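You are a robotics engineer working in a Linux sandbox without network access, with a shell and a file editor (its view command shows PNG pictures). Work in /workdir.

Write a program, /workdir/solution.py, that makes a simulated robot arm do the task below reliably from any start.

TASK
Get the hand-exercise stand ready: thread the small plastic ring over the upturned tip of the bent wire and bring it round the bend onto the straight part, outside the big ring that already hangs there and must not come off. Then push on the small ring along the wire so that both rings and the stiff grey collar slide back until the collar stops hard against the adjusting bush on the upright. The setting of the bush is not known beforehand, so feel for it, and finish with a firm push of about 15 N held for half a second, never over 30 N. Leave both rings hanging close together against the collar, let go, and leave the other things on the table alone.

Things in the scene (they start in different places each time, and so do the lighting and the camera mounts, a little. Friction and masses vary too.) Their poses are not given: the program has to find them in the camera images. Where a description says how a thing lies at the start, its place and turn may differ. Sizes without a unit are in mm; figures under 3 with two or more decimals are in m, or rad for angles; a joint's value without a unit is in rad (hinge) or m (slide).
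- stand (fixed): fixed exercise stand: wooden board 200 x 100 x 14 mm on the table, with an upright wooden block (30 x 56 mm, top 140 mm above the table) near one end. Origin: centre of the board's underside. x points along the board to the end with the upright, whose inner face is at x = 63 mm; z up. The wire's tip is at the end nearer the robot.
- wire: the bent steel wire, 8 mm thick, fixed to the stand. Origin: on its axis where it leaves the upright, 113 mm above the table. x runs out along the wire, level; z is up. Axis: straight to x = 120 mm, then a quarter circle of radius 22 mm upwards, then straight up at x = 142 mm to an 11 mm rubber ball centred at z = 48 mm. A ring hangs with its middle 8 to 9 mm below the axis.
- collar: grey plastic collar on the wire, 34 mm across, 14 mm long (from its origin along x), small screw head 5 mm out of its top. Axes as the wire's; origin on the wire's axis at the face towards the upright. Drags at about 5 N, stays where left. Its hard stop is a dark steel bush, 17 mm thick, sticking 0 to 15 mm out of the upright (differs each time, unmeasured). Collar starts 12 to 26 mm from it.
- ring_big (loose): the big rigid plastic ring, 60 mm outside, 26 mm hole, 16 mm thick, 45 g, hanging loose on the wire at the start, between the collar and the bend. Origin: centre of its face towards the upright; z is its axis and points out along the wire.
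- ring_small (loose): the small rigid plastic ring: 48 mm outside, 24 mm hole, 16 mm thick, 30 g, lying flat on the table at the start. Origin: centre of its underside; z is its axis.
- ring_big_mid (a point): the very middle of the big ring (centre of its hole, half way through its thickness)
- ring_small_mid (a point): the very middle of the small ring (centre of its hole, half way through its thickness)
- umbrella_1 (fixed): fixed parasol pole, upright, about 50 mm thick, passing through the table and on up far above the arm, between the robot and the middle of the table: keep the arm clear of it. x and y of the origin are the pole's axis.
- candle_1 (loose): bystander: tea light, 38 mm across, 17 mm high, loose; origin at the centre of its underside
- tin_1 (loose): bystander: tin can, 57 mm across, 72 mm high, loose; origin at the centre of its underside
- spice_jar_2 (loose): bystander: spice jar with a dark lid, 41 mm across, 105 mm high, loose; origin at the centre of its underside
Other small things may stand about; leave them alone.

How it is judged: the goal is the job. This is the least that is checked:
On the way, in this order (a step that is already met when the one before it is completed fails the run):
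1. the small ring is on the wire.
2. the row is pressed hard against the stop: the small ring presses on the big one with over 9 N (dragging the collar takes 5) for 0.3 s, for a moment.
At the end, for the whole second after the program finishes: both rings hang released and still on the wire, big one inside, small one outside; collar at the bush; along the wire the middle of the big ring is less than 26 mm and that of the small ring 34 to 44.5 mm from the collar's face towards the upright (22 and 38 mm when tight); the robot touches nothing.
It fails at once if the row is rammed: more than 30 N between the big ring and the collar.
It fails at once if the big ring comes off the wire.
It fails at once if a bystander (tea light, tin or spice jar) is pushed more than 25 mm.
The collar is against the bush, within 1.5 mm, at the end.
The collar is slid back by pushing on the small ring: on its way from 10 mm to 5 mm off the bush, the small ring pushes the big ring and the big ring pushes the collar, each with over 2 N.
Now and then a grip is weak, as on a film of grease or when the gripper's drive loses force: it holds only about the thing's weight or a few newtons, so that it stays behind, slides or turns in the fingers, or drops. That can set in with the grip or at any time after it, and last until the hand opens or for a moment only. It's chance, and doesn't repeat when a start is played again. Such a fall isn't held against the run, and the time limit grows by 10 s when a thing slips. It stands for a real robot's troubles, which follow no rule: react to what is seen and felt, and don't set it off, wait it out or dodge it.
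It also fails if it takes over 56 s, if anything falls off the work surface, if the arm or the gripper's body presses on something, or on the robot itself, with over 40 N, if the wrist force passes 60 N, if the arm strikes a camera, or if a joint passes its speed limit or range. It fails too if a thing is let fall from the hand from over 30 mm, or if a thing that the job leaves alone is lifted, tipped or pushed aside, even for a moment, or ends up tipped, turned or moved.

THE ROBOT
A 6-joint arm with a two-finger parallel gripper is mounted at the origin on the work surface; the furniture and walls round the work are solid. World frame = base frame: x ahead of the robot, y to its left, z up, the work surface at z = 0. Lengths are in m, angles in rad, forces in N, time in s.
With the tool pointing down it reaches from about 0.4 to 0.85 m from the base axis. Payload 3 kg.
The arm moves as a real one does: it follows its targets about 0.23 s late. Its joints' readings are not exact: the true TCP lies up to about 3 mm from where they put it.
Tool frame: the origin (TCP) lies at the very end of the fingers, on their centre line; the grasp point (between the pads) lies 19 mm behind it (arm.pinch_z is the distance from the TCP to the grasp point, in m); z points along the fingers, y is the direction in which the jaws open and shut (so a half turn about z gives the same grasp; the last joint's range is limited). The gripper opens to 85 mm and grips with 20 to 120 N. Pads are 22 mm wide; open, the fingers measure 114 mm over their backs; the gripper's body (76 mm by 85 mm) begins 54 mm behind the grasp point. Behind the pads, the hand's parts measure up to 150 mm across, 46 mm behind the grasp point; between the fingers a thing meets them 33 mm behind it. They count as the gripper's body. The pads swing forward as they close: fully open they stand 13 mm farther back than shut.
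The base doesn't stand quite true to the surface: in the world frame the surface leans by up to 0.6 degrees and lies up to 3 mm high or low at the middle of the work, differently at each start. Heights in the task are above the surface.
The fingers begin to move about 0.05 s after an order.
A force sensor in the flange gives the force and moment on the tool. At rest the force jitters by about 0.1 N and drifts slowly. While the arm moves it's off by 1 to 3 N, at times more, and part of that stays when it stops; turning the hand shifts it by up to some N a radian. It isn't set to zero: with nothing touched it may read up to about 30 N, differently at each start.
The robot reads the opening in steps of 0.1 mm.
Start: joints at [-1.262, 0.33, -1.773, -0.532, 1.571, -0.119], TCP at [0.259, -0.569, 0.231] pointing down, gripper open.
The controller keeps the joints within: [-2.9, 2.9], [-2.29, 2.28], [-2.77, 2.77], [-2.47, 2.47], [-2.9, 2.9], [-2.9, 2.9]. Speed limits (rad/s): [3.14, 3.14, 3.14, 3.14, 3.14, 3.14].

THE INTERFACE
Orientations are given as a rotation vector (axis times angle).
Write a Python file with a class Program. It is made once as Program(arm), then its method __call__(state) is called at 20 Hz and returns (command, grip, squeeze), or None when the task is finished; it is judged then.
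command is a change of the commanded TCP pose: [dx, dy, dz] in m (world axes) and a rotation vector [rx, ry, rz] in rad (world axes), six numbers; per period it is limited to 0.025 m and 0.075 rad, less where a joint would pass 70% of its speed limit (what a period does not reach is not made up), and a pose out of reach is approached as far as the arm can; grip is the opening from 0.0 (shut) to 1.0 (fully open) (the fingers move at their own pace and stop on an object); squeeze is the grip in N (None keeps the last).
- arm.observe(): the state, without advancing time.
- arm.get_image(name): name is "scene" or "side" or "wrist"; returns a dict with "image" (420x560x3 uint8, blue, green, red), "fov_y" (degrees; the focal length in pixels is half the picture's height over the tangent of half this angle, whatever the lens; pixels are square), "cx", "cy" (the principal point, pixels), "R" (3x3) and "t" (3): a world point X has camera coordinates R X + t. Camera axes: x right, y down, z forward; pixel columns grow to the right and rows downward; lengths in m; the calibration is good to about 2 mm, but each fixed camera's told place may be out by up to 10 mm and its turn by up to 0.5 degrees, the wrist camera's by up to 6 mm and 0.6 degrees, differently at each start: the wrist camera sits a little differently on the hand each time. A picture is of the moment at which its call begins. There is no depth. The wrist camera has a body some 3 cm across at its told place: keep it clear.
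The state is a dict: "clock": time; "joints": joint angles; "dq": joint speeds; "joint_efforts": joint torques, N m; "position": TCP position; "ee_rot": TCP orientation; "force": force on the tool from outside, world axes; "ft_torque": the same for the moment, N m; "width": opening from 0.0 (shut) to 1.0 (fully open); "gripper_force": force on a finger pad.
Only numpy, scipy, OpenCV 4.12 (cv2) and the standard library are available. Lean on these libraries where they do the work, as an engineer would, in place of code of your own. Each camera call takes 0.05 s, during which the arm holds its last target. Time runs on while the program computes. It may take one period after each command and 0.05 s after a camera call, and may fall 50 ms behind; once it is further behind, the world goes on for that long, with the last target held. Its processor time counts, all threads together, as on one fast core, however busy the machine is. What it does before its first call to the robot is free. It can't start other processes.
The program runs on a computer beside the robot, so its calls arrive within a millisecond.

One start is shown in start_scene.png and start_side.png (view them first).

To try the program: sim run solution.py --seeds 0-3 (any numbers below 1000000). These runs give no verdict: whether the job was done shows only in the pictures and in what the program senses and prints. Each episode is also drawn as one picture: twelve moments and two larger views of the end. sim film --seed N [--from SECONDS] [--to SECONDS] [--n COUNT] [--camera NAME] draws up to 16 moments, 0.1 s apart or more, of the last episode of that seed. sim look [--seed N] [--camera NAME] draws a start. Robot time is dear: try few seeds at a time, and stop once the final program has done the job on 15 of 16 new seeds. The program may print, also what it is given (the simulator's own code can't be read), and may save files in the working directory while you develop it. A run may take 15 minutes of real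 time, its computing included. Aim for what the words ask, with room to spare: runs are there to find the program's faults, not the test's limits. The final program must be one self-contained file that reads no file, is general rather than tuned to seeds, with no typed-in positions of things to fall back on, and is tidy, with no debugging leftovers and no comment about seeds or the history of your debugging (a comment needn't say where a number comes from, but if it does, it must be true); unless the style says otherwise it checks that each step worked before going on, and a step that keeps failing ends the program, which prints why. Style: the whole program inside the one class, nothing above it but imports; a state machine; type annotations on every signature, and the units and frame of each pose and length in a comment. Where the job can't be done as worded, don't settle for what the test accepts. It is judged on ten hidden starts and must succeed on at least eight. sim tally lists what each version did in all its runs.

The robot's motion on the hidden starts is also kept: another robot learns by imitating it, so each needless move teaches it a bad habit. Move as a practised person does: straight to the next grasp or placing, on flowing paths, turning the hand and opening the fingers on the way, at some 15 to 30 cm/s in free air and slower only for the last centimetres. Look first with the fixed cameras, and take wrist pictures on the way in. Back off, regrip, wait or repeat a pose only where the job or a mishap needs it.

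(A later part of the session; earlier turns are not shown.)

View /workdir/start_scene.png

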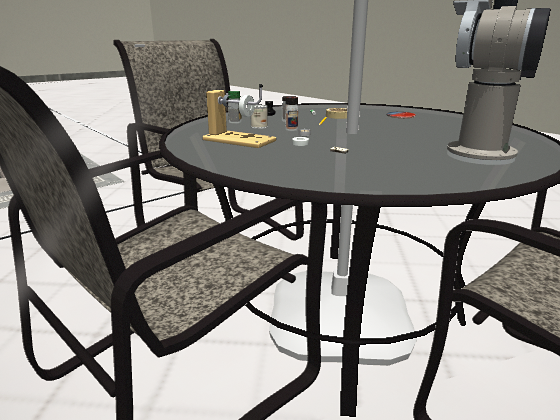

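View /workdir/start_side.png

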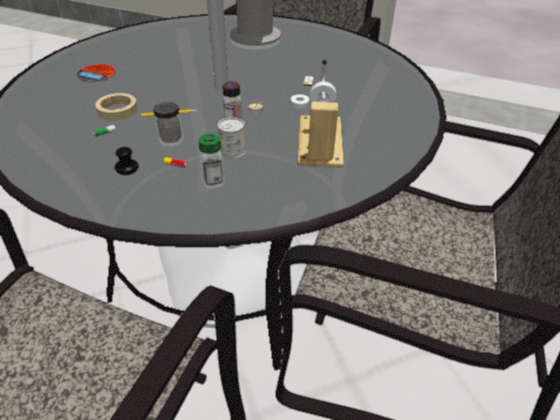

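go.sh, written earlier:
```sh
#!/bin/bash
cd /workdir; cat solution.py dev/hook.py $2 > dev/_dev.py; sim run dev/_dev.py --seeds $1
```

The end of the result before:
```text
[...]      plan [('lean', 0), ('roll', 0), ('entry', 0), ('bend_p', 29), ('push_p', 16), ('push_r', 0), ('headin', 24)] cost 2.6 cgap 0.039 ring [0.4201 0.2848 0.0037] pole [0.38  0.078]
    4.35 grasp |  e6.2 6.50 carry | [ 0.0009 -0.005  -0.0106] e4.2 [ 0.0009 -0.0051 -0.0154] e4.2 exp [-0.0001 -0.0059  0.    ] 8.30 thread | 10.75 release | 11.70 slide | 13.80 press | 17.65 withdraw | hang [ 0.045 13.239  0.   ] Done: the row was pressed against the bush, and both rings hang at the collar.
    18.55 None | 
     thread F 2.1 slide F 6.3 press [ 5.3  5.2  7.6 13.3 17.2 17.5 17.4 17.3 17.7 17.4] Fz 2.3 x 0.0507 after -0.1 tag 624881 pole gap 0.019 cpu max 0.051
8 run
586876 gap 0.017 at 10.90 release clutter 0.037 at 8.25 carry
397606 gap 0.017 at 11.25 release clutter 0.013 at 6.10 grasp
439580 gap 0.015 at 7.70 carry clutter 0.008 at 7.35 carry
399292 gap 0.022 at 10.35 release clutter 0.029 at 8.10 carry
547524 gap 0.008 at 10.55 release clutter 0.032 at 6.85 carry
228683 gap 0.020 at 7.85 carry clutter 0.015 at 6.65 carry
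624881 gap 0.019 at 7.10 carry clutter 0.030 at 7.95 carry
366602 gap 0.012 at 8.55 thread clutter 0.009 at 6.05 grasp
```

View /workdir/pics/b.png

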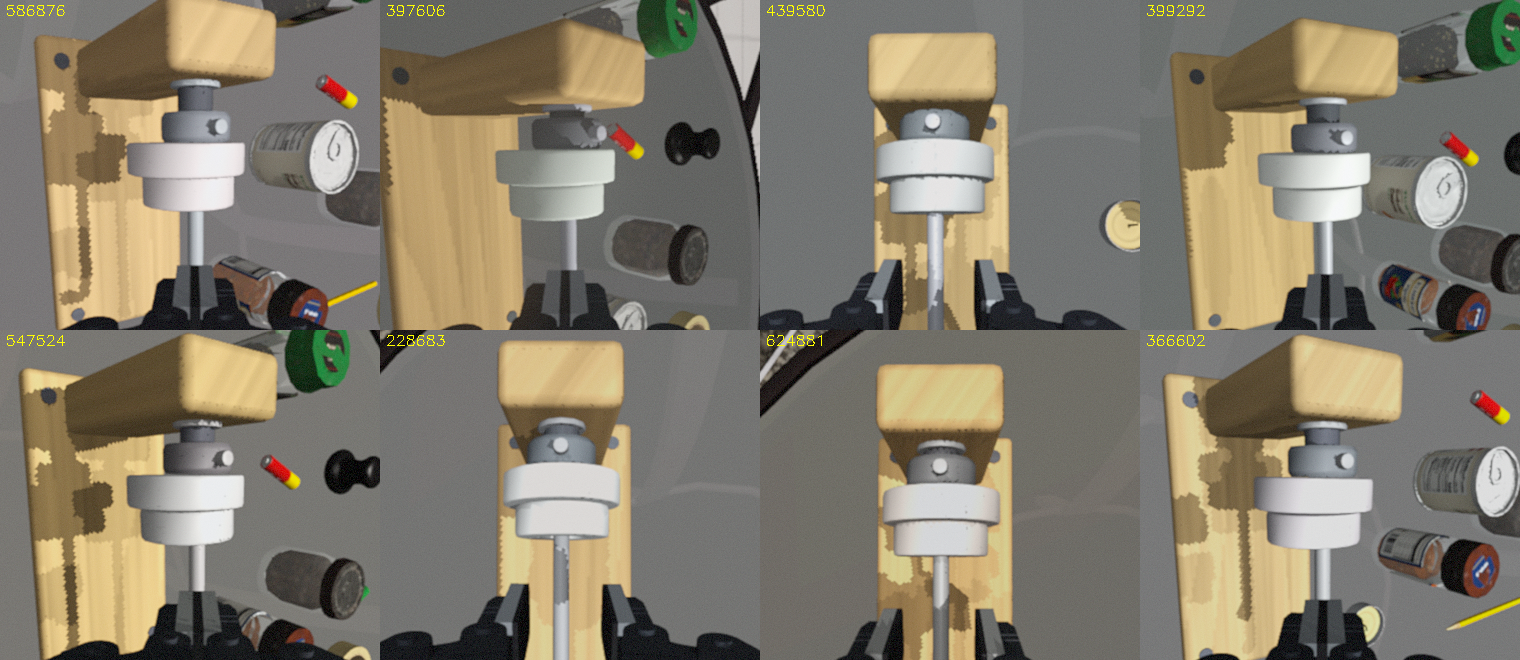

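```bash
cd /workdir && wc -l solution.py && sed -n 1,330p solution.py
```

```bash
cd /workdir && sed -n 331,660p solution.py
```

```bash
cd /workdir && sed -n 661,1100p solution.py; cat dev/hook.py dev/go.sh dev/log.py dev/ends.py dev/ed.py
```

```text
1062 solution.py
import itertools
from typing import Any, Generator, Optional

import cv2
import numpy as np
from scipy.interpolate import BSpline
from scipy.ndimage import binary_fill_holes, gaussian_filter1d
from scipy.optimize import least_squares
from scipy.signal.windows import tukey
from scipy.spatial.transform import Rotation


class Program:
    """Threads the small ring onto the bent wire and pushes the row home against the bush.

    States: locate -> approach -> grasp -> carry -> thread -> release -> slide -> press ->
    withdraw, with search as the way back after a lost ring. Each state is a generator that
    yields once per control period and returns the name of the next state.

    Lengths are in m, angles in rad, forces in N, times in s. Frames:
      world   the robot's base frame.
      tool    origin at the TCP, z along the fingers, y across the jaws, x towards the camera.
      wire    origin where the wire leaves the upright, x out along the wire, z up.
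      camera  x right, y down, z forward.
    A pose is a pair (position, rotation matrix) of the tool in the world frame. At the wire,
    "pitch" leans the hand's body towards the tip and "roll" leans it sideways, away from the
    pole. "Lean" is the angle between the hand and the axis of the ring it holds.
    """

    Array = np.ndarray
    Pose = tuple[np.ndarray, np.ndarray]
    State = Generator[None, None, Optional[str]]
    Wait = Generator[None, None, None]

    PERIOD = 0.05
    UP = np.array([0.0, 0.0, 1.0])

    # Arm links, m, fitted to the joint and TCP readings.
    SHOULDER, UPPER_ARM, FOREARM, WRIST, OFFSET, HAND = 0.2755, 0.3619, 0.3148, 0.232, 0.0742, 0.2269
    JOINT_RANGE = np.array([2.9, 2.28, 2.77, 2.47, 2.9, 2.9])
    FLANGE = np.array([[0.0, 0, 1], [0, -1, 0], [1, 0, 0]])
    # Spheres that cover the hand and its camera: centre x, y, z and radius, tool frame, m.
    HAND_SPHERES = 0.001 * np.array(
        [[0, y * side, z, r] for side in (-1, 1)
         for y, z, r in ((35, -14, 12), (37, -32, 13), (47, -58, 20), (52, -88, 20))]
        + [[0, 0, -92, 28], [0, 0, -135, 43], [65, 0, -141, 24], [0, 0, -190, 42], [0, 0, -260, 46]])
    FULL_OPENING, PAD_HALF = 0.085, 0.011   # jaw travel and half a pad's width, m
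    PICK_OPENING, FREE_OPENING, FORK_OPENING = 0.062, 0.060, 0.027   # between the pads, m
    SQUEEZE = 30.0

    # The small ring: outer radius, hole radius and half thickness, m.
    RING_R, HOLE_R, RING_HALF = 0.024, 0.012, 0.008
    FACETS = 0.975   # the ring's radius in the pictures over its full one: its rim is many-sided
    POLE_R, POLE_SEEN_R = 0.037, 0.020   # the pole's radius to the touch and in the pictures, m
    # The stand, wire frame, m.
    WIRE_HEIGHT, BEND_X, BEND_R, BALL_R = 0.113, 0.120, 0.022, 0.0055
    BALL = np.array([0.142, 0.0, 0.048])
    BOARD = np.array(list(itertools.product((-0.037, 0.163), (-0.05, 0.05), (-0.113, -0.099))))
    UPRIGHT = np.array(list(itertools.product((-0.03, 0.0), (-0.028, 0.028), (-0.099, 0.027))))
    EDGE, INSET = 0.0035, 0.0004   # how far rounding draws the board's outline in: up or down, and sideways
    # Where the small ring's outer face can be (wire frame x, m): on first moving the collar,
    # at the farthest; and with the row against the bush, nearest and farthest.
    DRAG_FROM, STOP_NEAR, STOP_FAR = 0.087, 0.046, 0.061

    FAST, ACCELERATION = 0.28, 0.6   # TCP speed in free air, m/s, and its change, m/s^2
    CREEP = 0.0045   # speed while feeling for the bush, m/s
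    PUSH_START = 0.136   # the fingers' leading edge before the push, wire frame x, m
    ASTRIDE_ROLL = 0.25   # the most roll at which the ball still passes between the fingers
    FIRM_PUSH = 15.0
    TRIES = 4

    def __init__(self, arm: Any) -> None:
        self.arm = arm
        self.states = {"locate": self._locate, "fold": self._fold, "approach": self._approach, "grasp": self._grasp,
                       "carry": self._carry, "thread": self._thread, "release": self._release,
                       "slide": self._slide, "press": self._press, "withdraw": self._withdraw,
                       "search": self._search}
        self.state_name: Optional[str] = "locate"
        self.state = self._locate()
        self.visits = dict.fromkeys(self.states, 0)
        self.now: dict = {}                    # the robot's latest readings
        self.sent: Optional[tuple] = None      # pose commanded so far
        self.goal: Optional[tuple] = None      # pose to command in this period
        self.path: Optional[tuple] = None      # times and joint angles of the move under way
        self.path_time = self.last_clock = 0.0
        self.give = np.zeros(3)                # shift that yields to contact, world, m
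        self.opening = self.FULL_OPENING       # between the pads, m
        self.zero_force = np.zeros(3)          # the sensor's reading with nothing touched, world
        self.threaded = False                  # whether the ring was held until well past the ball
        self.stand = np.zeros(4)               # wire frame's origin (world, m) and heading
        self.first_stand = np.zeros(4)         # the same, as the fixed cameras gave it
        self.ring = np.zeros(3)                # middle of the lying ring, world, m
        self.pole = np.zeros(2)                # pole's axis, world x and y, m
        self.mount = (np.eye(3), np.zeros(3))  # told map from the tool to the wrist camera frame
        self.mount_error = np.zeros(6)         # its error: shift, m, and turn, camera frame
        self.held = np.zeros(3)                # held ring: tool frame x and z, m, and lean
        self.sightings: list = []              # wrist measurements, see _sight
        self.fixed_views: list = []
        self.pole_view: dict = {}
        self.clutter: tuple = ()               # see _map_clutter
        self.plan: dict = {}                   # the hand's chosen angles

    def __call__(self, state: dict) -> Optional[tuple[Array, float, float]]:
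        self.now = state
        if self.sent is None:
            self.sent = self.goal = self._forward(np.asarray(state["joints"]))
        while self.state_name is not None:
            try:
                next(self.state)
                return self._command(), self.opening / self.FULL_OPENING, self.SQUEEZE
            except StopIteration as done:
                self._enter(done.value)
        return None

    def _enter(self, name: Optional[str]) -> None:
        if name is not None:
            self.visits[name] += 1
            if self.visits[name] > self.TRIES:
                name = self._stop(f"the step '{name}' was tried {self.TRIES} times in vain")
            else:
                self.state = self.states[name]()
        self.state_name = name

    def _stop(self, why: str) -> None:
        print(f"Stopped in '{self.state_name}': {why}.")

    # ------------------------------------------------------------------ states

    def _locate(self) -> State:
        """Find the pole, stand and ring with the fixed cameras, and fold the arm past the pole."""
        self.fixed_views = [self._picture("scene"), self._picture("side")]
        if not self._find_pole(self.fixed_views, np.array([0.4, 0.0]), 0.2):
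            return self._stop("the pole is not to be seen")
        self._glide(self._gate(), self.FAST)
        yield
        if not self._find_stand():
            return self._stop("the stand is not to be seen")
        yield
        ring = self._spot_ring(self.fixed_views, self._from_wire(self.BALL), 0.35)
        if ring is None:
            return self._stop("the small ring is not to be seen")
        self.ring = ring
        return "fold"

    def _fold(self) -> State:
        """Swing the folded arm past the pole, with a closer look at it on the way."""
        gate = self._gate()
        self._glide(gate + [self._lookout()], self.FAST)
        while self.now["joints"][0] < gate[1][0] - 0.1:
            yield
        self.pole_view = self._picture("wrist")
        self._sight_fingers(self.pole_view)
        self._adjust()
        self._find_pole(self.fixed_views + [self.pole_view], self.pole, 0.08)
        yield
        self._glide([self._gate()[-1], self._lookout()], self.FAST)
        return "approach"

    def _approach(self) -> State:
        """Take wrist pictures on the way to the lookout, and choose how to hold the ring."""
        views, seen = [], False
        for time_left in (0.9, 0.65, 0.4):
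            while self._time_left() > time_left:
                yield
            views.append(self._picture("wrist"))
            self._sight_fingers(views[-1])
            self._sight_stand(views[-1])
            self._adjust()
            yield
            seen |= self._sight_ring(views[-1], self._spot_ring(views[-1:], self.ring, 0.06))
        if not seen:
            return "search"
        self._adjust()
        if self.visits["approach"] == 1:
            self._find_pole(self.fixed_views + [self.pole_view] + views, self.pole, 0.08)
            self._find_pole([self.pole_view] + views, self.pole, 0.016)
        yield
        self.clutter = self._map_clutter(views + self.fixed_views[1:])
        yield
        return "grasp" if self._choose_grasp() else self._stop("there is no clear way to the ring")

    def _grasp(self) -> State:
        """Come down on the ring, correcting by one more picture, and close on its rim."""
        self.opening = self.PICK_OPENING
        way = [self._inverse(*self._pick_pose(height)) for height in (0.11, 0.06, 0.02, 0.0)]
        if self.goal[0][2] > 0.2:
            position, rotation = self._pick_pose(0.19)
            way.insert(0, self._inverse(position, self._between(rotation, self.goal[1], 0.35)))
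        self._glide(way, [self.FAST] * (len(way) - 3) + [0.2, 0.1, 0.05])
        while self.goal[0][2] - self.ring[2] > 0.08:
            yield
        view = self._picture("wrist")
        self._sight_ring(view, self.ring)
        self._sight_stand(view)
        self._adjust()
        self._glide([self._inverse(*self._pick_pose(height)) for height in (0.025, 0.01, 0.0)], [0.15, 0.07, 0.04])
        self.zero_force = self.now["force"]
        while not self._arrived(0.003):
            if np.linalg.norm(self._force()) > 12.0:
                return "search"
            yield
        self.opening = 0.0
        yield from self._until_jaws_rest()
        if not self._holding():
            return "search"
        position, rotation = self._measured()
        middle = rotation.T @ (self.ring - position)
        self.held = np.array([middle[0], middle[2], self.plan["lean"]])
        return "carry"

    def _carry(self) -> State:
        """Lift the ring and bring it over the ball, measuring both on the way."""
        position, rotation = self.goal
        above, turned = self._ring_pose(self.BALL + [0, 0, 0.034], self.plan["entry"])
        lifted = np.r_[position[:2], above[2] + 0.005]
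        before = above + self._wire_axes() @ [0.035, np.clip(self._to_wire(lifted)[1], -0.025, 0.025), 0.008]
        way = [self._inverse(position + rise * self.UP, rotation) for rise in (0.05, 0.11) if position[2] < 0.08]
        way += [self._inverse(lifted, self._between(rotation, turned, 0.45)),
                self._inverse(before, self._between(rotation, turned, 0.95)), self._inverse(above, turned)]
        self._glide(way, [self.FAST] * (len(way) - 2) + [0.16, 0.08])
        for time_left in (0.75, 0.45, 0.2):
            while self._time_left() > time_left:
                if not self._holding():
                    return "search"
                yield
            view = self._picture("wrist")
            self._sight_stand(view)
            self._adjust()
            yield
        if not self._holding():
            return "search"
        self._measure_held(view)
        if abs(self.held[2] - self.plan["lean"]) > 0.15 and not self._choose_at_wire(self.held[2:], np.zeros(1)):
            return self._stop("the ring has turned too far in the fingers")
        return "thread"

    def _thread(self) -> State:
        """Lower the ring over the ball and turn it round the bend, yielding to contact."""
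        self._glide(*self._thread_path(), in_free_air=False)
        self.threaded = False
        self.zero_force = self.now["force"]
        while self._holding() and not self._arrived(0.005):
            position, rotation = self._measured()
            height = self._to_wire(position + rotation @ [self.held[0], 0, self.held[1]])[2] - self.BALL[2]
            self.threaded = height < -0.02
            force = self._force()
            if height > 0.02:
                self.zero_force = self.zero_force + 0.5 * force
            elif height > 0.004 and force[2] > 8.0:
                self._halt()
                return "carry"
            excess = max(np.linalg.norm(force) - 5.0, 0.0) * self._unit(force)
            self.give = np.clip(0.93 * self.give + 0.00012 * excess, -0.008, 0.008)
            yield
        return "release"

    def _release(self) -> State:
        """Let the ring hang and set the fingers behind it; look for it if it slipped out early."""
        self.opening = self.FREE_OPENING
        self._halt()
        while self._width() < 2 * self.RING_R + 0.002:
            yield
        beside = self.plan["push_roll"] > self.ASTRIDE_ROLL
        self._glide(self._release_path(), 0.12, in_free_air=beside)
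        closed = 0.0 if beside else self.FORK_OPENING
        while not self._arrived(0.007):
            if beside and self.threaded and self._edge_x(self._measured()) > 0.151:
                self.opening = closed
            yield
        view = self._picture("wrist")
        if not self.threaded and self._find_hanging(view, 0.06, 0.128) is None:
            return "search"
        self.opening = closed
        self._sight_stand(view)
        self._adjust()
        yield from self._until_jaws_rest()
        return "slide" if self._width() < closed + 0.008 else "release"

    def _slide(self) -> State:
        """Bring the rings up to the collar, and all three on to where the bush may be."""
        self._halt()
        x = self._edge_x(self.goal)
        readings, speed = [], 0.0
        while x > self.STOP_FAR + 0.002:
            limit = np.interp(x, [self.STOP_FAR + 0.002, 0.075, 0.1], [self.CREEP, 0.03, 0.06])
            speed = min(limit, speed + 0.5 * self.ACCELERATION * self.PERIOD)
            x -= speed * self.PERIOD
            self.goal = self._push_pose(x)
            yield
            reached = self._edge_x(self._measured())
            if reached > self.DRAG_FROM + 0.003 and (len(readings) < 4 or np.linalg.norm(self._force()) < 2.5):
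                readings.append(self.now["force"])
                self.zero_force = np.median(readings[-8:], axis=0)
            self._ease_sideways()
            if self._push() > self.FIRM_PUSH + 3.0:
                self.goal = self._push_pose(reached)
                yield from self._step_back(reached + 0.006)
                return "slide"
        return "press"

    def _press(self) -> State:
        """Creep on until the collar meets the bush, and hold the firm push with the row at rest."""
        x = self._edge_x(self.goal)
        deadline = self.now["clock"] + 12.0
        firm_at = []   # where the fingers were in each period of the firm push, wire frame x, m
        while len(firm_at) < 13 or firm_at[-13] - firm_at[-1] > 0.0003:
            if x < self.STOP_NEAR - 0.009 or self.now["clock"] > deadline:
                return self._stop("no firm stop was felt where the bush can be")
            push, sideways = self._push(), self._ease_sideways()
            firm = self.FIRM_PUSH - 1.5 < push < self.FIRM_PUSH + 6.0 and sideways < 7.0
            firm_at = firm_at + [self._edge_x(self._measured())] if firm else []
            x -= self.CREEP * self.PERIOD * np.clip((self.FIRM_PUSH - push) / 8.0, -0.3, 1.0)
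            # The target runs ahead of the arm; taking that lead back as the force rises spares an overshoot.
            self.goal = self._push_pose(x + 0.00011 * np.clip(push - 7.0, 0.0, 14.0))
            yield
        return "withdraw"

    def _withdraw(self) -> State:
        """Back off the ring, rise clear of the wire and see that both rings have stayed."""
        position, rotation = self.goal
        pushed_to = self._edge_x(self._measured())
        back = position + 0.009 * self._wire_axes()[:, 0]
        self._glide([self._inverse(back - rise * rotation[:, 2], rotation) for rise in (0.0, 0.015, 0.05)],
                    [0.04, 0.15, 0.2], in_free_air=False)
        while not self._arrived(0.005):
            yield
        hanging = self._find_hanging(self._picture("wrist"), pushed_to - 0.014, pushed_to + 0.02)
        if hanging is None:
            return self._stop("the small ring is not to be seen in its place")
        if hanging + self.RING_HALF > pushed_to + 0.005:
```

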